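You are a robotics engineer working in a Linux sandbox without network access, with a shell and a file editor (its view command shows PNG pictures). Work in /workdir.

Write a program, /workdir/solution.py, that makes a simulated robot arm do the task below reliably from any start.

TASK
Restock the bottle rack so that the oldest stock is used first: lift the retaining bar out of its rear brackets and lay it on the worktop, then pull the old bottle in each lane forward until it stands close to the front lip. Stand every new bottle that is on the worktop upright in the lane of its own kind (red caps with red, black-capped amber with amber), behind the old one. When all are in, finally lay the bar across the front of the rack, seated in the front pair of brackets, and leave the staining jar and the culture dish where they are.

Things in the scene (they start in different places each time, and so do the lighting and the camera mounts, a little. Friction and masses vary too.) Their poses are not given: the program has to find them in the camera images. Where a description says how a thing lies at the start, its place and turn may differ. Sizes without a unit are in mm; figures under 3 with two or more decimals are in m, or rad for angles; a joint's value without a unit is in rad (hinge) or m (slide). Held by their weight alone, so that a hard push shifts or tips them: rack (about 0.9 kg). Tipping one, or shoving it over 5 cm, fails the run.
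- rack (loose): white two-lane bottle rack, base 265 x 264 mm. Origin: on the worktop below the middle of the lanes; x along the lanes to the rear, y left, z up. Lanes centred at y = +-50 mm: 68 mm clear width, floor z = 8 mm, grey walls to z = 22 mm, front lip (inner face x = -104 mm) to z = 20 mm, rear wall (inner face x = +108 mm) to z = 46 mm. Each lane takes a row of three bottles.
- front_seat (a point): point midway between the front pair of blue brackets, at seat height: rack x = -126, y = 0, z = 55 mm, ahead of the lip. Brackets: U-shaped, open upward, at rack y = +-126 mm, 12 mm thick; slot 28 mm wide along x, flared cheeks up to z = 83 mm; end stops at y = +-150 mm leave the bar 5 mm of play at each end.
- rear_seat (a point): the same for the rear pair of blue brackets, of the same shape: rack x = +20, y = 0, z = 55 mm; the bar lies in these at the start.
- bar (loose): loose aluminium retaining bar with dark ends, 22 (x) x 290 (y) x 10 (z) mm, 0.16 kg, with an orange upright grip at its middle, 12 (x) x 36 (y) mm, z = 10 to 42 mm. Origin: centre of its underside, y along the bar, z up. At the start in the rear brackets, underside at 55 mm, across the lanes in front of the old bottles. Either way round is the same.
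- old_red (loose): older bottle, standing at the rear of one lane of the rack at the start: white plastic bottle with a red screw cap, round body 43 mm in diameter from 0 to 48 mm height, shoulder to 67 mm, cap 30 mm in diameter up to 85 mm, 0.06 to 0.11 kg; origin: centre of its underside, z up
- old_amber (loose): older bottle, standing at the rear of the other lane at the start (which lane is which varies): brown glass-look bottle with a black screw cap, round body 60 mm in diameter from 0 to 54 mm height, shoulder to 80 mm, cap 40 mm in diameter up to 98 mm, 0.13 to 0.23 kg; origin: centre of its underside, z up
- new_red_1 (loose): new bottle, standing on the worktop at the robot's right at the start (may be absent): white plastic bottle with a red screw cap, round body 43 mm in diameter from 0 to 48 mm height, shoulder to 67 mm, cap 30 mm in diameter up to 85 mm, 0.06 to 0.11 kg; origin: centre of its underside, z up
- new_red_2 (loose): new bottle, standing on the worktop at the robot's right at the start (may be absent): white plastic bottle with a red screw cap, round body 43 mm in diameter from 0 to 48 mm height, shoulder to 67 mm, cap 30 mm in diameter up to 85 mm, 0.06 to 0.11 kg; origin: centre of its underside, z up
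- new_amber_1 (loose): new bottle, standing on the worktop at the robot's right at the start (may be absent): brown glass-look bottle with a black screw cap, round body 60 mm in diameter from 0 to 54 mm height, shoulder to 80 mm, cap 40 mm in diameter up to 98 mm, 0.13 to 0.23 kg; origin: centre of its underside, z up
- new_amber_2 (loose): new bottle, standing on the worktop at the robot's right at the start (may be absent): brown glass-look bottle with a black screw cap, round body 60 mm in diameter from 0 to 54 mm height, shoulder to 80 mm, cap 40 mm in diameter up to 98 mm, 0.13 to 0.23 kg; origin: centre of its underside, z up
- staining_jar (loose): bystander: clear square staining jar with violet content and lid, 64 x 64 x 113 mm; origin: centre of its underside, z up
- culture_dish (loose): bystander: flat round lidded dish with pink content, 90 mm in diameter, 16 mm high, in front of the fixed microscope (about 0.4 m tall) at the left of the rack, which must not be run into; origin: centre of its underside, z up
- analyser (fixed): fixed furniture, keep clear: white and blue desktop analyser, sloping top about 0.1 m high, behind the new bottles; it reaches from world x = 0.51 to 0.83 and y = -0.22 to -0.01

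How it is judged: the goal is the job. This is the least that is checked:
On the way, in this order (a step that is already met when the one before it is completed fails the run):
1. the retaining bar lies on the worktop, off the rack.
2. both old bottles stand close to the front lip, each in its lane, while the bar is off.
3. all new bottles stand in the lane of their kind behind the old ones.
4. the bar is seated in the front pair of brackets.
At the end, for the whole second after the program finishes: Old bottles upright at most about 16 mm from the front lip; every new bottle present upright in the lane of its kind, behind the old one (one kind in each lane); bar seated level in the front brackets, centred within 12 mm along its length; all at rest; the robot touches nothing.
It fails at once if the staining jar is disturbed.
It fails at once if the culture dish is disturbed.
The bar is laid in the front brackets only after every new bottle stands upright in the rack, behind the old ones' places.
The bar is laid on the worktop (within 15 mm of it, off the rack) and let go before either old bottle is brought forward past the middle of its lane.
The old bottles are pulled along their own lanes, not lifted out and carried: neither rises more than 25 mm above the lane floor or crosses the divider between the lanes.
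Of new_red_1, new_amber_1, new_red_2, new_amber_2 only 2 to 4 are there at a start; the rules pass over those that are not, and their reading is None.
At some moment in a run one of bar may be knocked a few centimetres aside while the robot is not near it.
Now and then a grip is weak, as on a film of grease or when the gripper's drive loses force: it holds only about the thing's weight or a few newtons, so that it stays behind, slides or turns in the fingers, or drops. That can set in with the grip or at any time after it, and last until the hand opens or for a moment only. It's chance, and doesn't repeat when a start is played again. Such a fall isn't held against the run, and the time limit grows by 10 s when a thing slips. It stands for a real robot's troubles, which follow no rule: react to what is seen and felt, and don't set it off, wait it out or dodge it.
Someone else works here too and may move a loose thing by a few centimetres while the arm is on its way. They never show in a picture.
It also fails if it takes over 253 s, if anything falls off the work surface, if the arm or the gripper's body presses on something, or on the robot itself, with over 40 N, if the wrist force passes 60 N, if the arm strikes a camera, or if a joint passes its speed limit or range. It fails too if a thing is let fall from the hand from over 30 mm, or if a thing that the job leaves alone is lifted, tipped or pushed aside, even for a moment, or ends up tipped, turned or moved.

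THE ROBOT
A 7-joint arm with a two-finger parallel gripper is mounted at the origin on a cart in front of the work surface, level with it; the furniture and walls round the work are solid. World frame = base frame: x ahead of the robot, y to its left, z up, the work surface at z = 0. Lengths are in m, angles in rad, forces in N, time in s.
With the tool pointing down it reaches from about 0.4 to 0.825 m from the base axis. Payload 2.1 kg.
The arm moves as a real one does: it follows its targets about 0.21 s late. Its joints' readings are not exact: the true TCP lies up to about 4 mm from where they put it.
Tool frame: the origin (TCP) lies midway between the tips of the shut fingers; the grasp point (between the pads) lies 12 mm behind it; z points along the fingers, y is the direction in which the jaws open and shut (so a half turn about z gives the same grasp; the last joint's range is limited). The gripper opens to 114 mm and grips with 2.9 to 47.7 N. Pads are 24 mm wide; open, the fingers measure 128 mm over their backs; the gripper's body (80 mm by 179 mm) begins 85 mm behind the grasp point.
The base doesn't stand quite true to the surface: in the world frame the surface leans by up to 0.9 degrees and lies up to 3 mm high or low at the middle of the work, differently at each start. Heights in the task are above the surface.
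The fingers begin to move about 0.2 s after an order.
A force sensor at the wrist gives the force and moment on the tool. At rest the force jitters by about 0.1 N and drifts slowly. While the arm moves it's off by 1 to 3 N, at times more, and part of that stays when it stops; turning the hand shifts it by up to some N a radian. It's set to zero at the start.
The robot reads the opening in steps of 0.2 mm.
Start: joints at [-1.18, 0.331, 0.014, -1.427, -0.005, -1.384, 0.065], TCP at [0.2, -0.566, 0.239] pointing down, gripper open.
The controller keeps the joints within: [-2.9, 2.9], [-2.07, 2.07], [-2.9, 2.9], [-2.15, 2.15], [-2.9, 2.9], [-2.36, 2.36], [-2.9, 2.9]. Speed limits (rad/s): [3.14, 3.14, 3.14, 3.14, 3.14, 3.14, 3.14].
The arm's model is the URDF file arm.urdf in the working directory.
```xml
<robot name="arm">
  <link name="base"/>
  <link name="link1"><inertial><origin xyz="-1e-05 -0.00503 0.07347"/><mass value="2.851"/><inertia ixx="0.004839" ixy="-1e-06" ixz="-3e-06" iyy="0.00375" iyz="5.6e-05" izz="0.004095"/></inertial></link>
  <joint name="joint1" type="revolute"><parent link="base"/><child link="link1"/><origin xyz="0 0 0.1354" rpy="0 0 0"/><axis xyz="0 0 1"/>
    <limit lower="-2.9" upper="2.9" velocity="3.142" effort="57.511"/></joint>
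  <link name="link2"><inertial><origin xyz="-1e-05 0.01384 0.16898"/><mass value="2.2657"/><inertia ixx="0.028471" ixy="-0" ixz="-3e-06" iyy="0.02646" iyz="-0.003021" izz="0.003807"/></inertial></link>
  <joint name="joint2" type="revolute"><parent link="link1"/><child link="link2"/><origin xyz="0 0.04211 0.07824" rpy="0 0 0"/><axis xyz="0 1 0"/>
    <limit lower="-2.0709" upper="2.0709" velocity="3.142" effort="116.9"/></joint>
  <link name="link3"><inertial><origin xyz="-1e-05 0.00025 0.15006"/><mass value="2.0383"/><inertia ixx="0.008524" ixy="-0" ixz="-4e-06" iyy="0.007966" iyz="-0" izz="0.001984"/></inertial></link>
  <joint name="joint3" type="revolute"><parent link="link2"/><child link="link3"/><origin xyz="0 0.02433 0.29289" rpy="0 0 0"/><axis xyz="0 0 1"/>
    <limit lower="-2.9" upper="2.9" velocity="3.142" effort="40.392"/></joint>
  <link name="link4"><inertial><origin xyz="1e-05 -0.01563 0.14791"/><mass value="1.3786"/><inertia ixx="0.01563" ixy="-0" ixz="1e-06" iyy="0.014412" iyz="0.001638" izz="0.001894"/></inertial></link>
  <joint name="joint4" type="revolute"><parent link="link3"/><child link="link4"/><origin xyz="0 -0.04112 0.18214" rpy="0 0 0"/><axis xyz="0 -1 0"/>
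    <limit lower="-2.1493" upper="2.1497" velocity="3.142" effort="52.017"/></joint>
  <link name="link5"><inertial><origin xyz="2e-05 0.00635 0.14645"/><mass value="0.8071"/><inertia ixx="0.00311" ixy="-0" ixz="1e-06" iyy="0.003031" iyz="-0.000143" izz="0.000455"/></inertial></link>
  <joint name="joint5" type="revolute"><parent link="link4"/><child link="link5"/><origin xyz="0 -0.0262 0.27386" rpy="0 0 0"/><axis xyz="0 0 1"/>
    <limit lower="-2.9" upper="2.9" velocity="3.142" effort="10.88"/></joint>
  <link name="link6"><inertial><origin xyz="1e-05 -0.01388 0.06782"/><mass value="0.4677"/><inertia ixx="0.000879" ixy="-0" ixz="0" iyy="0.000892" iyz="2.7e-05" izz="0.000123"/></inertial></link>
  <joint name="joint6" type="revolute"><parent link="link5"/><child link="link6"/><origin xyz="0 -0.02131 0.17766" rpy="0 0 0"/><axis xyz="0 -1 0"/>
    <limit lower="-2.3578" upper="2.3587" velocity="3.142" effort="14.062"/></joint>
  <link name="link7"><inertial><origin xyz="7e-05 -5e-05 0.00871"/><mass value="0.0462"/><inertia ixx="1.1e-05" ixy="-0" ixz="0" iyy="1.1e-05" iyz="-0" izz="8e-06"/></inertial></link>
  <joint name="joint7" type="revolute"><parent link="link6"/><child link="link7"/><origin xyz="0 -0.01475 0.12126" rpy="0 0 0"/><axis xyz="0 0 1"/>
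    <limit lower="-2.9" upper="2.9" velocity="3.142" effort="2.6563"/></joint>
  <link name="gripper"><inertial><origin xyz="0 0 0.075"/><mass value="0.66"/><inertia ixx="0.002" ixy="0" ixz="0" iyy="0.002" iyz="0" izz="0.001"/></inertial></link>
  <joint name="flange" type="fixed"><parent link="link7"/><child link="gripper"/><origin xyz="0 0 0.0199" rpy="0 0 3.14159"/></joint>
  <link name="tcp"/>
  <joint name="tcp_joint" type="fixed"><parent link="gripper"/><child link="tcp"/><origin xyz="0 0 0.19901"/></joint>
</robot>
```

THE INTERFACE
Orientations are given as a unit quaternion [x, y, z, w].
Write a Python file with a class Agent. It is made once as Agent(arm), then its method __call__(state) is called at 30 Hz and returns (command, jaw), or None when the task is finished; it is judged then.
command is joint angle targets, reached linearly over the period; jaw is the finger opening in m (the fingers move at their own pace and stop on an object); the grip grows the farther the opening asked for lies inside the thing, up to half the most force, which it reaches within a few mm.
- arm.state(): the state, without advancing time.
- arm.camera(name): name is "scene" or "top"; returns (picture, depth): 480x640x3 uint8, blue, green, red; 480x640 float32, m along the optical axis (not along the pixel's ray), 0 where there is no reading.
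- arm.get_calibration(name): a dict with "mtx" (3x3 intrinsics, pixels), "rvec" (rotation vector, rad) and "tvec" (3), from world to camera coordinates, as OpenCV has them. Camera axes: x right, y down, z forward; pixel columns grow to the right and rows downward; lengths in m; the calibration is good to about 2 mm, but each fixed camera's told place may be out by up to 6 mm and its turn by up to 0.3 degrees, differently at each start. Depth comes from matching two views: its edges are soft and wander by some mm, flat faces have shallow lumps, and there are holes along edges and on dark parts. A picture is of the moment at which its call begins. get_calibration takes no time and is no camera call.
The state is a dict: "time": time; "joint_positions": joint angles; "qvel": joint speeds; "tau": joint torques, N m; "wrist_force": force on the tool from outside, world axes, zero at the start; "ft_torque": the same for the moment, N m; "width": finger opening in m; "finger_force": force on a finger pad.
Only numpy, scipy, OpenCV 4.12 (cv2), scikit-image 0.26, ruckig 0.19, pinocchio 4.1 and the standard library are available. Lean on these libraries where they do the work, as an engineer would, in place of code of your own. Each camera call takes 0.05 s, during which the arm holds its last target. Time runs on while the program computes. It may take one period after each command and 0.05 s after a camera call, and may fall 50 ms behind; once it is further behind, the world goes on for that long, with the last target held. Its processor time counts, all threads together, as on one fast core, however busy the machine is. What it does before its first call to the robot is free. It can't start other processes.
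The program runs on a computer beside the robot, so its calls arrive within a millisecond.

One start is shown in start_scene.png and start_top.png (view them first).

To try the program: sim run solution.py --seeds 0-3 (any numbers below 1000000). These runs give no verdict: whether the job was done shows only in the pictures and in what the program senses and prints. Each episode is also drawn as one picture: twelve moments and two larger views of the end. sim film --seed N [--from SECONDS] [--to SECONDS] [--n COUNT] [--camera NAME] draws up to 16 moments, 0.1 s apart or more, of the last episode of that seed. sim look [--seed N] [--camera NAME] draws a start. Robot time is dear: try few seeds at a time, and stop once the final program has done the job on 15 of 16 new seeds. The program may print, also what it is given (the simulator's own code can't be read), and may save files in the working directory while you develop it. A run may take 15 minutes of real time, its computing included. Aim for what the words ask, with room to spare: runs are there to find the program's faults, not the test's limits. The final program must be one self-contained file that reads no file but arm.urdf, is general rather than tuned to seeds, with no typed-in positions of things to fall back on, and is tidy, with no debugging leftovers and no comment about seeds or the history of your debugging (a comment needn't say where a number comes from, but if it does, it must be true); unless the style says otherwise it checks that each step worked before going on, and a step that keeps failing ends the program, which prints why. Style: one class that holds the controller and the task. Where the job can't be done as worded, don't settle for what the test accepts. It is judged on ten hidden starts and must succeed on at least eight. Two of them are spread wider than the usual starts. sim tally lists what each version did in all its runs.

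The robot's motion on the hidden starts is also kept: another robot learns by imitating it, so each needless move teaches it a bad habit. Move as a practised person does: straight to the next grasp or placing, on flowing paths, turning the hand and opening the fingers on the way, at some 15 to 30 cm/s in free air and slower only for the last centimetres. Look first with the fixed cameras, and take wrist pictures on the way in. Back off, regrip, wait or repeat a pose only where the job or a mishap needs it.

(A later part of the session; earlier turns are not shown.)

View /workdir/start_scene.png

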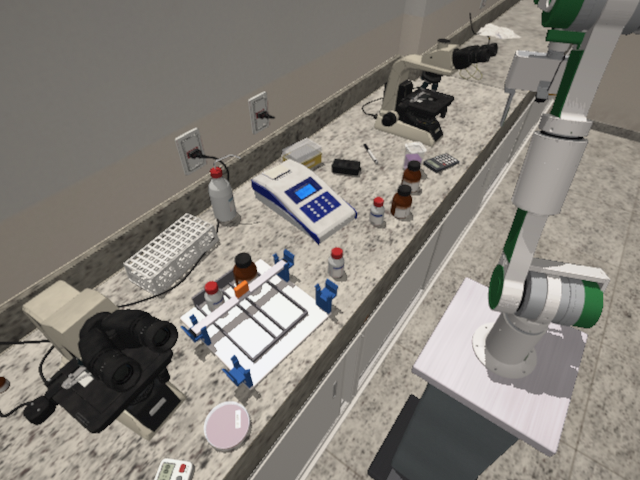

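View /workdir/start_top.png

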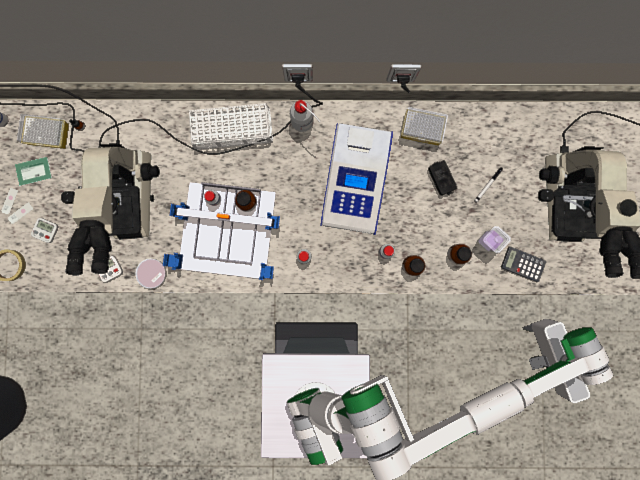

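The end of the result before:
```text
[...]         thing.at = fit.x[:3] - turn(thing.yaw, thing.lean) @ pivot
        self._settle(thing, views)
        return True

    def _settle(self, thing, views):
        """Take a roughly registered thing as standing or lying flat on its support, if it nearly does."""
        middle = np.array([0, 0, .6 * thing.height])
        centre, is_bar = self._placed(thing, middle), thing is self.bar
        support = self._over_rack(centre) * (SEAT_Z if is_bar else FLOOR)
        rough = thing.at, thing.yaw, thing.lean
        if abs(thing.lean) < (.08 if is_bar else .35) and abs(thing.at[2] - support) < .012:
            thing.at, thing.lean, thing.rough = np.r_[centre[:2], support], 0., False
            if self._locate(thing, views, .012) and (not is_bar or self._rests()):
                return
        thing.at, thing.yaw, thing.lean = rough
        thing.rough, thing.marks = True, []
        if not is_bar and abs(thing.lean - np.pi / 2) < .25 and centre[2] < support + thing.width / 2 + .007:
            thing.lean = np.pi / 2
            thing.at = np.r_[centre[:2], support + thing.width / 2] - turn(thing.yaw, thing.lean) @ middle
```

```bash
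cd /workdir && sim run solution.py --seeds 412-415
```

```text
seed 412: ran (52.73 s, 0.6 s of it while the program computed)
  peaks (forces smoothed over 0.04 s; joint_speed as a share of its limit): {'wrist_N': 12.96, 'joint_speed': 0.62}; upsets: ['bar knocked at 10.8 s']
  printed:
    38.7 s, bar: the fingers met something beside it
    Done: the rack is restocked and the bar is seated in front.
seed 413: ran (57.43 s, 1.21 s of it while the program computed)
  peaks (forces smoothed over 0.04 s; joint_speed as a share of its limit): {'wrist_N': 4.82, 'joint_speed': 0.59}; upsets: ['new_red_1 was moved 29 mm at 1.8 s']
  printed:
    42.8 s, new red bottle: the grip is weak, so it is renewed
    Done: the rack is restocked and the bar is seated in front.
seed 414: ran (42.56 s, 0.54 s of it while the program computed)
  peaks (forces smoothed over 0.04 s; joint_speed as a share of its limit): {'wrist_N': 3.96, 'joint_speed': 0.78}; upsets: ['bar knocked at 9.9 s']
  printed:
    Done: the rack is restocked and the bar is seated in front.
seed 415: ran (44.98 s, 0.56 s of it while the program computed)
  peaks (forces smoothed over 0.04 s; joint_speed as a share of its limit): {'wrist_N': 4.0, 'joint_speed': 0.44}; upsets: ['bar knocked at 43.1 s']
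  printed:
    17.7 s, old red bottle: the grip is weak, so it is renewed
    Done: the rack is restocked and the bar is seated in front.
seed 412 drawn, picture: /workdir/pics/film_115_412.png
seed 413 drawn, picture: /workdir/pics/film_115_413.png
seed 414 drawn, picture: /workdir/pics/film_115_414.png
seed 415 drawn, picture: /workdir/pics/film_115_415.png
4 run
```

View /workdir/pics/film_115_412.png

View /workdir/pics/film_115_413.png

View /workdir/pics/film_115_414.png

View /workdir/pics/film_115_415.png

```bash
cd /workdir && sim film --seed 412 --from 36 --to 47 --n 12 --camera top; sim tally | tail -15
```

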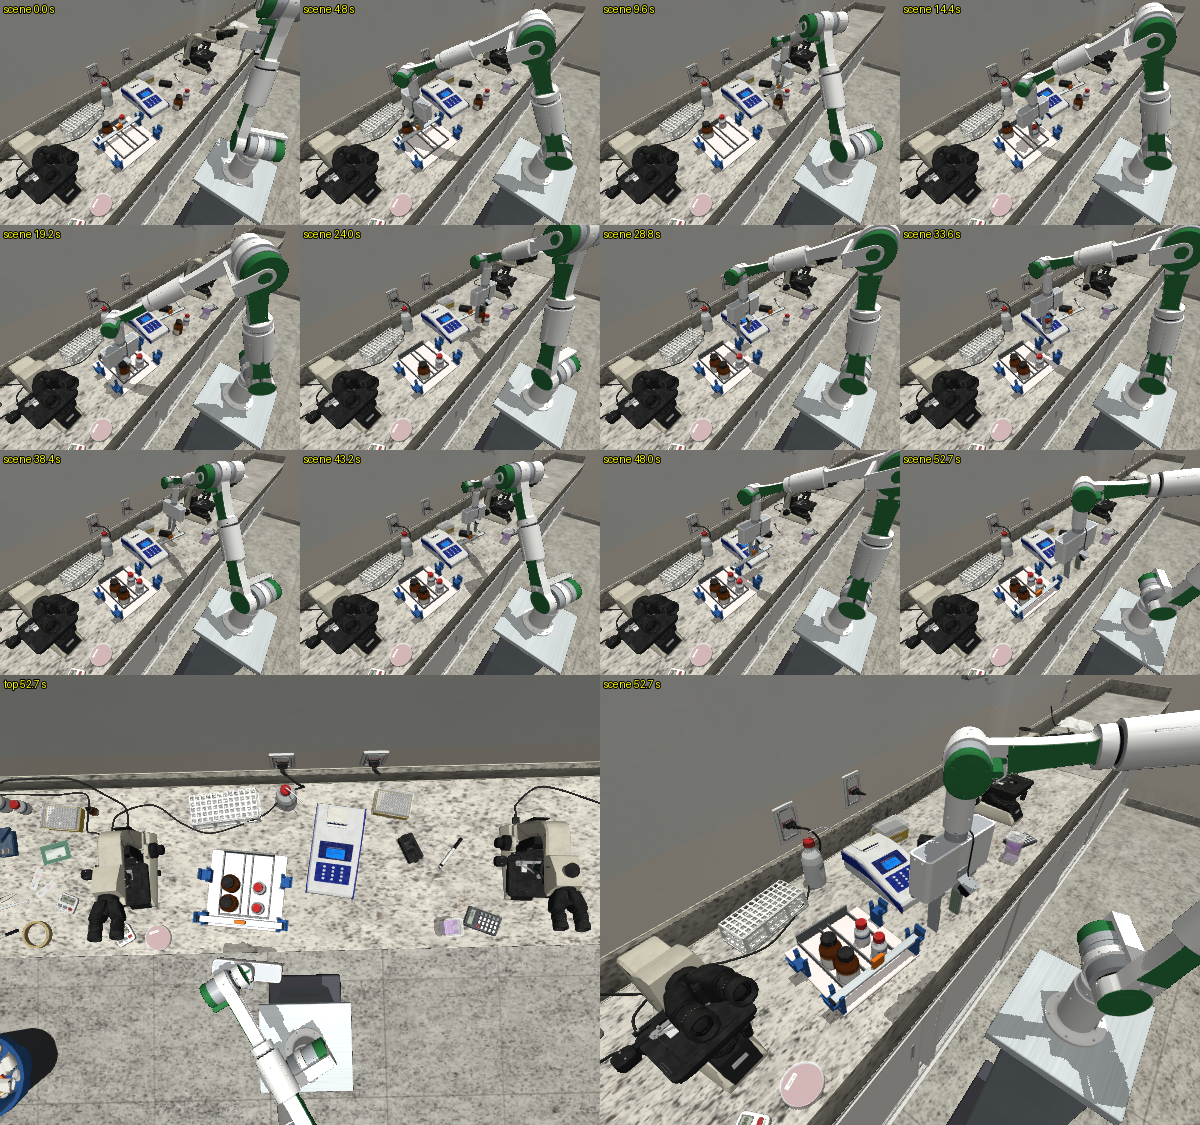

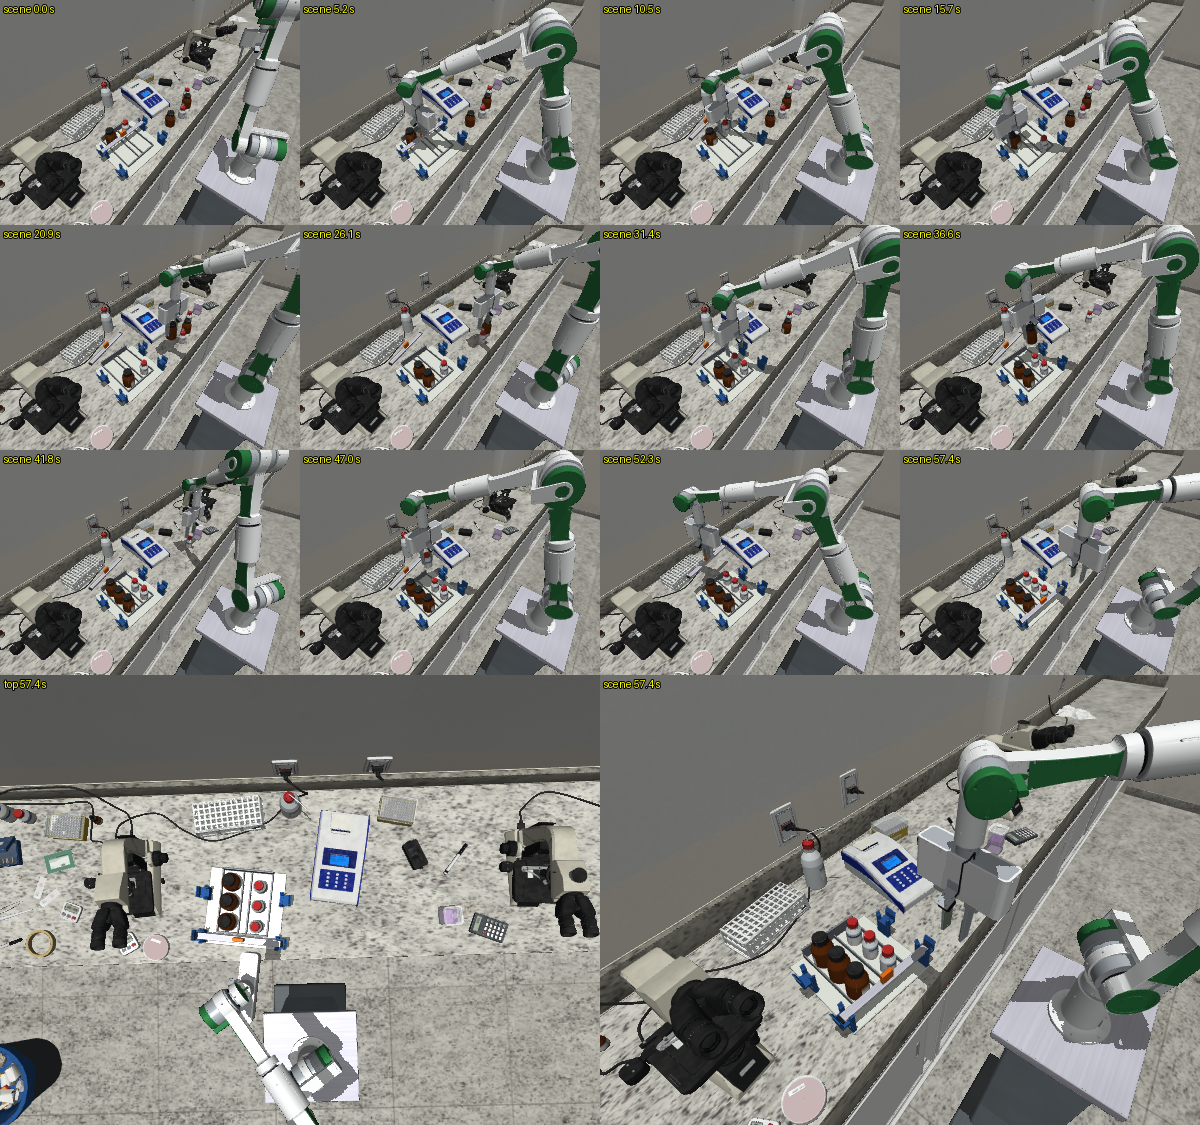

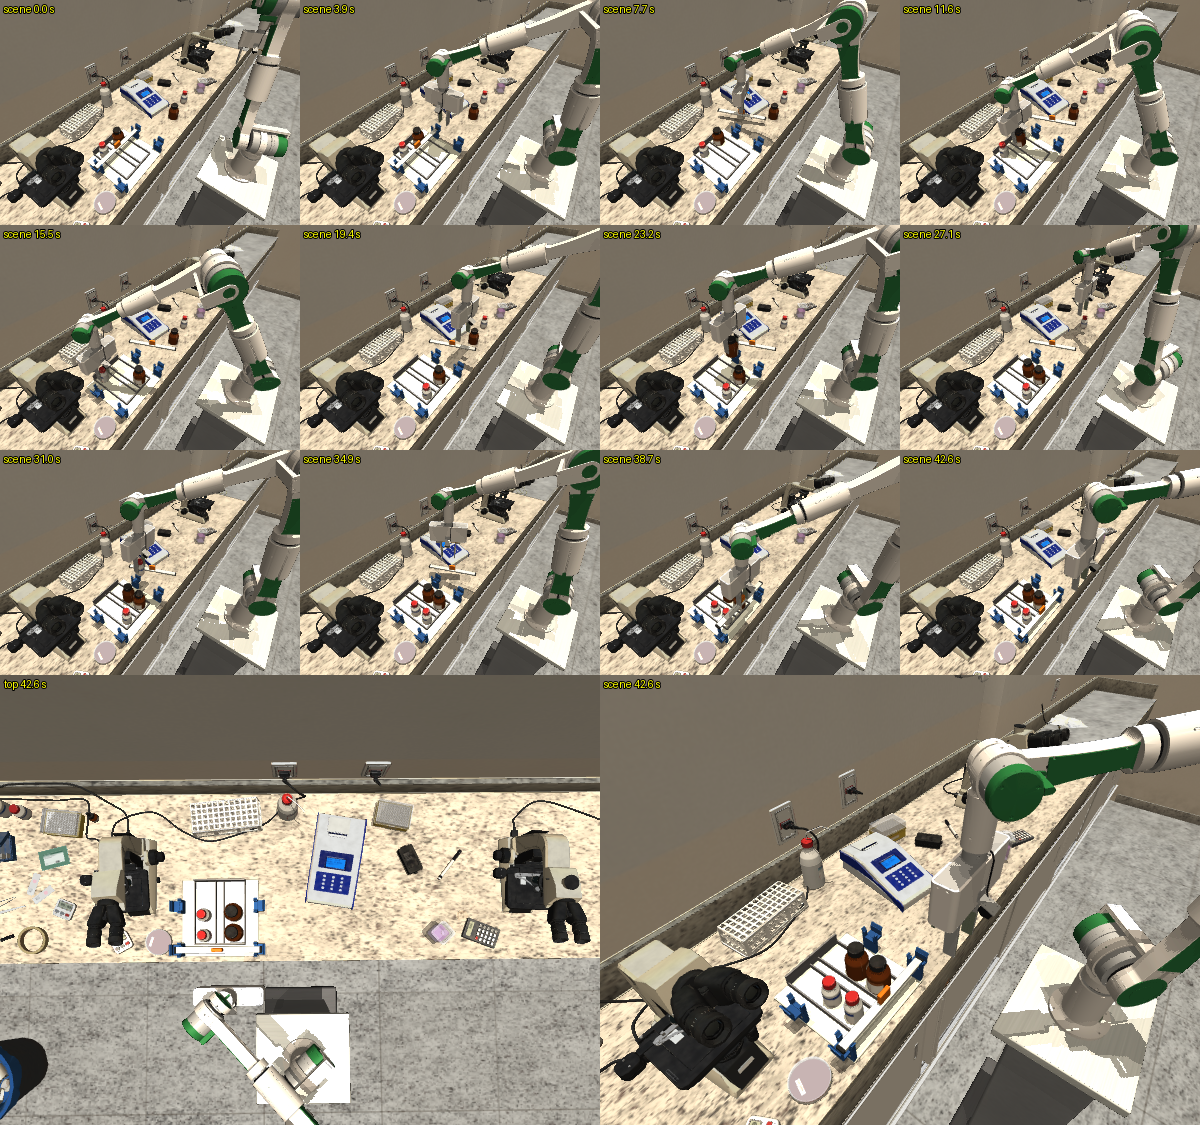

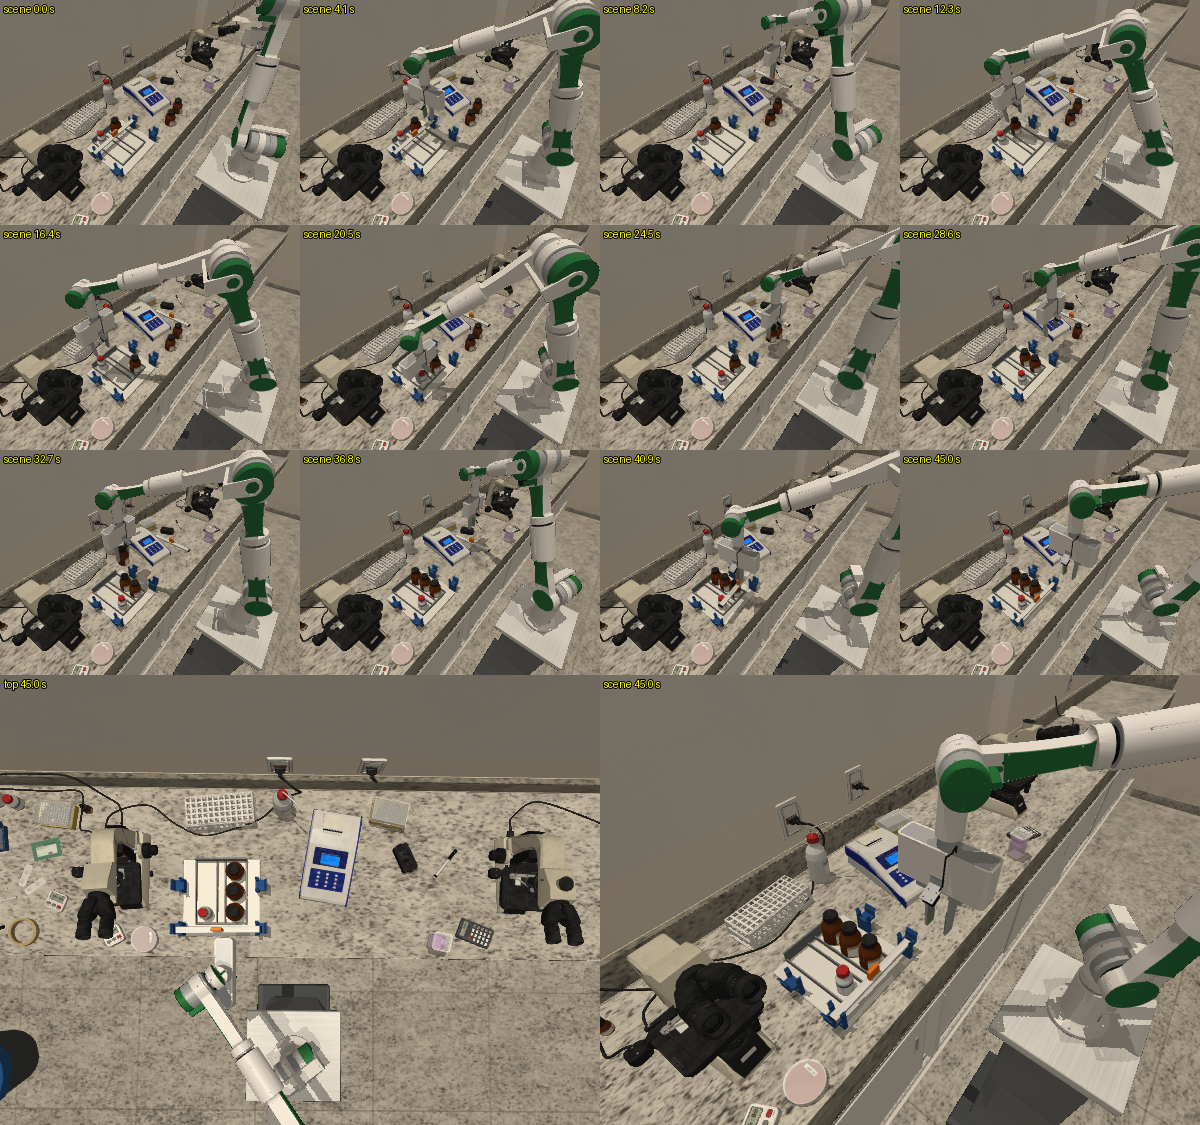

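```text
picture: /workdir/pics/part_8_412.png
versions 1-11: 34 runs
version 12, dev/logged.py: 1 runs, on seeds 15; peak wrist force 12 N, highest fall 1 mm, largest shift of a thing to be left alone 0 mm
version 13, dev/logged.py: 4 runs, on seeds 16-19; peak wrist force 9 N, highest fall 0 mm, largest shift of a thing to be left alone 0 mm
version 14, dev/grab1.py: 36 runs, on seeds 100-135; peak wrist force 1 N, highest fall 0 mm, largest shift of a thing to be left alone 0 mm
version 15, dev/logged.py: 4 runs, on seeds 17,20-22; peak wrist force 5 N, highest fall 2 mm, largest shift of a thing to be left alone 0 mm
version 16, dev/logged.py: 4 runs, on seeds 4,7-9; peak wrist force 14 N, highest fall 113 mm, largest shift of a thing to be left alone 0 mm
version 17, dev/logged.py: 2 runs, on seeds 4,9; peak wrist force 13 N, highest fall 117 mm, largest shift of a thing to be left alone 0 mm
version 18, dev/logged.py: 3 runs, on seeds 23-25; peak wrist force 25 N, highest fall 43 mm, largest shift of a thing to be left alone 0 mm
version 19, solution.py: 4 runs, on seeds 200-203; peak wrist force 11 N, highest fall 0 mm, largest shift of a thing to be left alone 0 mm
version 20, solution.py: 4 runs, on seeds 300-303; peak wrist force 13 N, highest fall 1 mm, largest shift of a thing to be left alone 0 mm
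version 21, dev/logged.py: 1 runs, on seeds 302; peak wrist force 8 N, highest fall 0 mm, largest shift of a thing to be left alone 0 mm
version 22, dev/logged.py: 2 runs, on seeds 13,302; peak wrist force 28 N, highest fall 0 mm, largest shift of a thing to be left alone 0 mm
version 23, solution.py as it stands: 16 runs, on seeds 400-415; peak wrist force 13 N, highest fall 1 mm, largest shift of a thing to be left alone 0 mm
```

View /workdir/pics/part_8_412.png

```bash
cd /workdir && md5sum solution.py; grep -n -i -E "seed|debug|open\(|pickle|np\.save|imwrite" solution.py; sim tally | head -20
```

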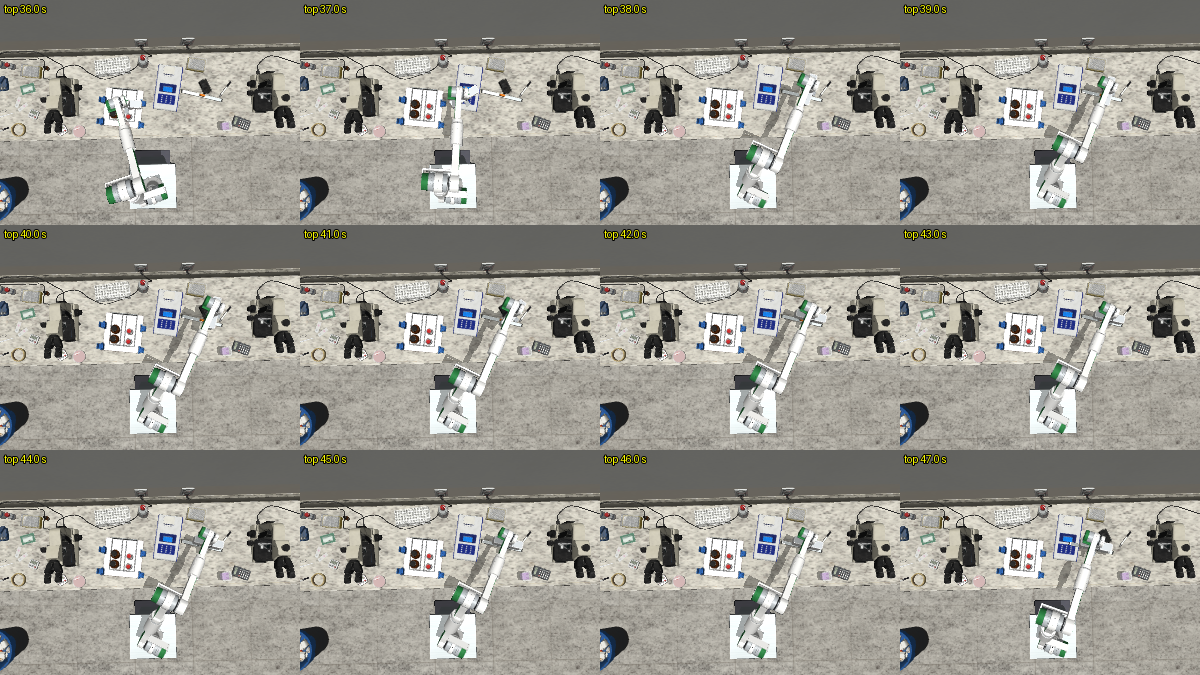

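```text
6ce1b02d110ca7e3e1c2fa397a755290  solution.py
1326:        seed = GRID.reshape(-1, 2)[(share * (share > .25) * nearness).argmax()]
1334:        standing = self._obstacles(thing, seed, .25)
1346:                sight = self.eye[view.name] - np.r_[seed, .05]
1357:        near = [(c - .04, c + .04) for c in seed] + [(.01, .17)]
versions 1-11: 34 runs
version 12, dev/logged.py: 1 runs, on seeds 15; peak wrist force 12 N, highest fall 1 mm, largest shift of a thing to be left alone 0 mm
version 13, dev/logged.py: 4 runs, on seeds 16-19; peak wrist force 9 N, highest fall 0 mm, largest shift of a thing to be left alone 0 mm
version 14, dev/grab1.py: 36 runs, on seeds 100-135; peak wrist force 1 N, highest fall 0 mm, largest shift of a thing to be left alone 0 mm
version 15, dev/logged.py: 4 runs, on seeds 17,20-22; peak wrist force 5 N, highest fall 2 mm, largest shift of a thing to be left alone 0 mm
version 16, dev/logged.py: 4 runs, on seeds 4,7-9; peak wrist force 14 N, highest fall 113 mm, largest shift of a thing to be left alone 0 mm
version 17, dev/logged.py: 2 runs, on seeds 4,9; peak wrist force 13 N, highest fall 117 mm, largest shift of a thing to be left alone 0 mm
version 18, dev/logged.py: 3 runs, on seeds 23-25; peak wrist force 25 N, highest fall 43 mm, largest shift of a thing to be left alone 0 mm
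version 19, solution.py: 4 runs, on seeds 200-203; peak wrist force 11 N, highest fall 0 mm, largest shift of a thing to be left alone 0 mm
version 20, solution.py: 4 runs, on seeds 300-303; peak wrist force 13 N, highest fall 1 mm, largest shift of a thing to be left alone 0 mm
version 21, dev/logged.py: 1 runs, on seeds 302; peak wrist force 8 N, highest fall 0 mm, largest shift of a thing to be left alone 0 mm
version 22, dev/logged.py: 2 runs, on seeds 13,302; peak wrist force 28 N, highest fall 0 mm, largest shift of a thing to be left alone 0 mm
version 23, solution.py as it stands: 16 runs, on seeds 400-415; peak wrist force 13 N, highest fall 1 mm, largest shift of a thing to be left alone 0 mm
```

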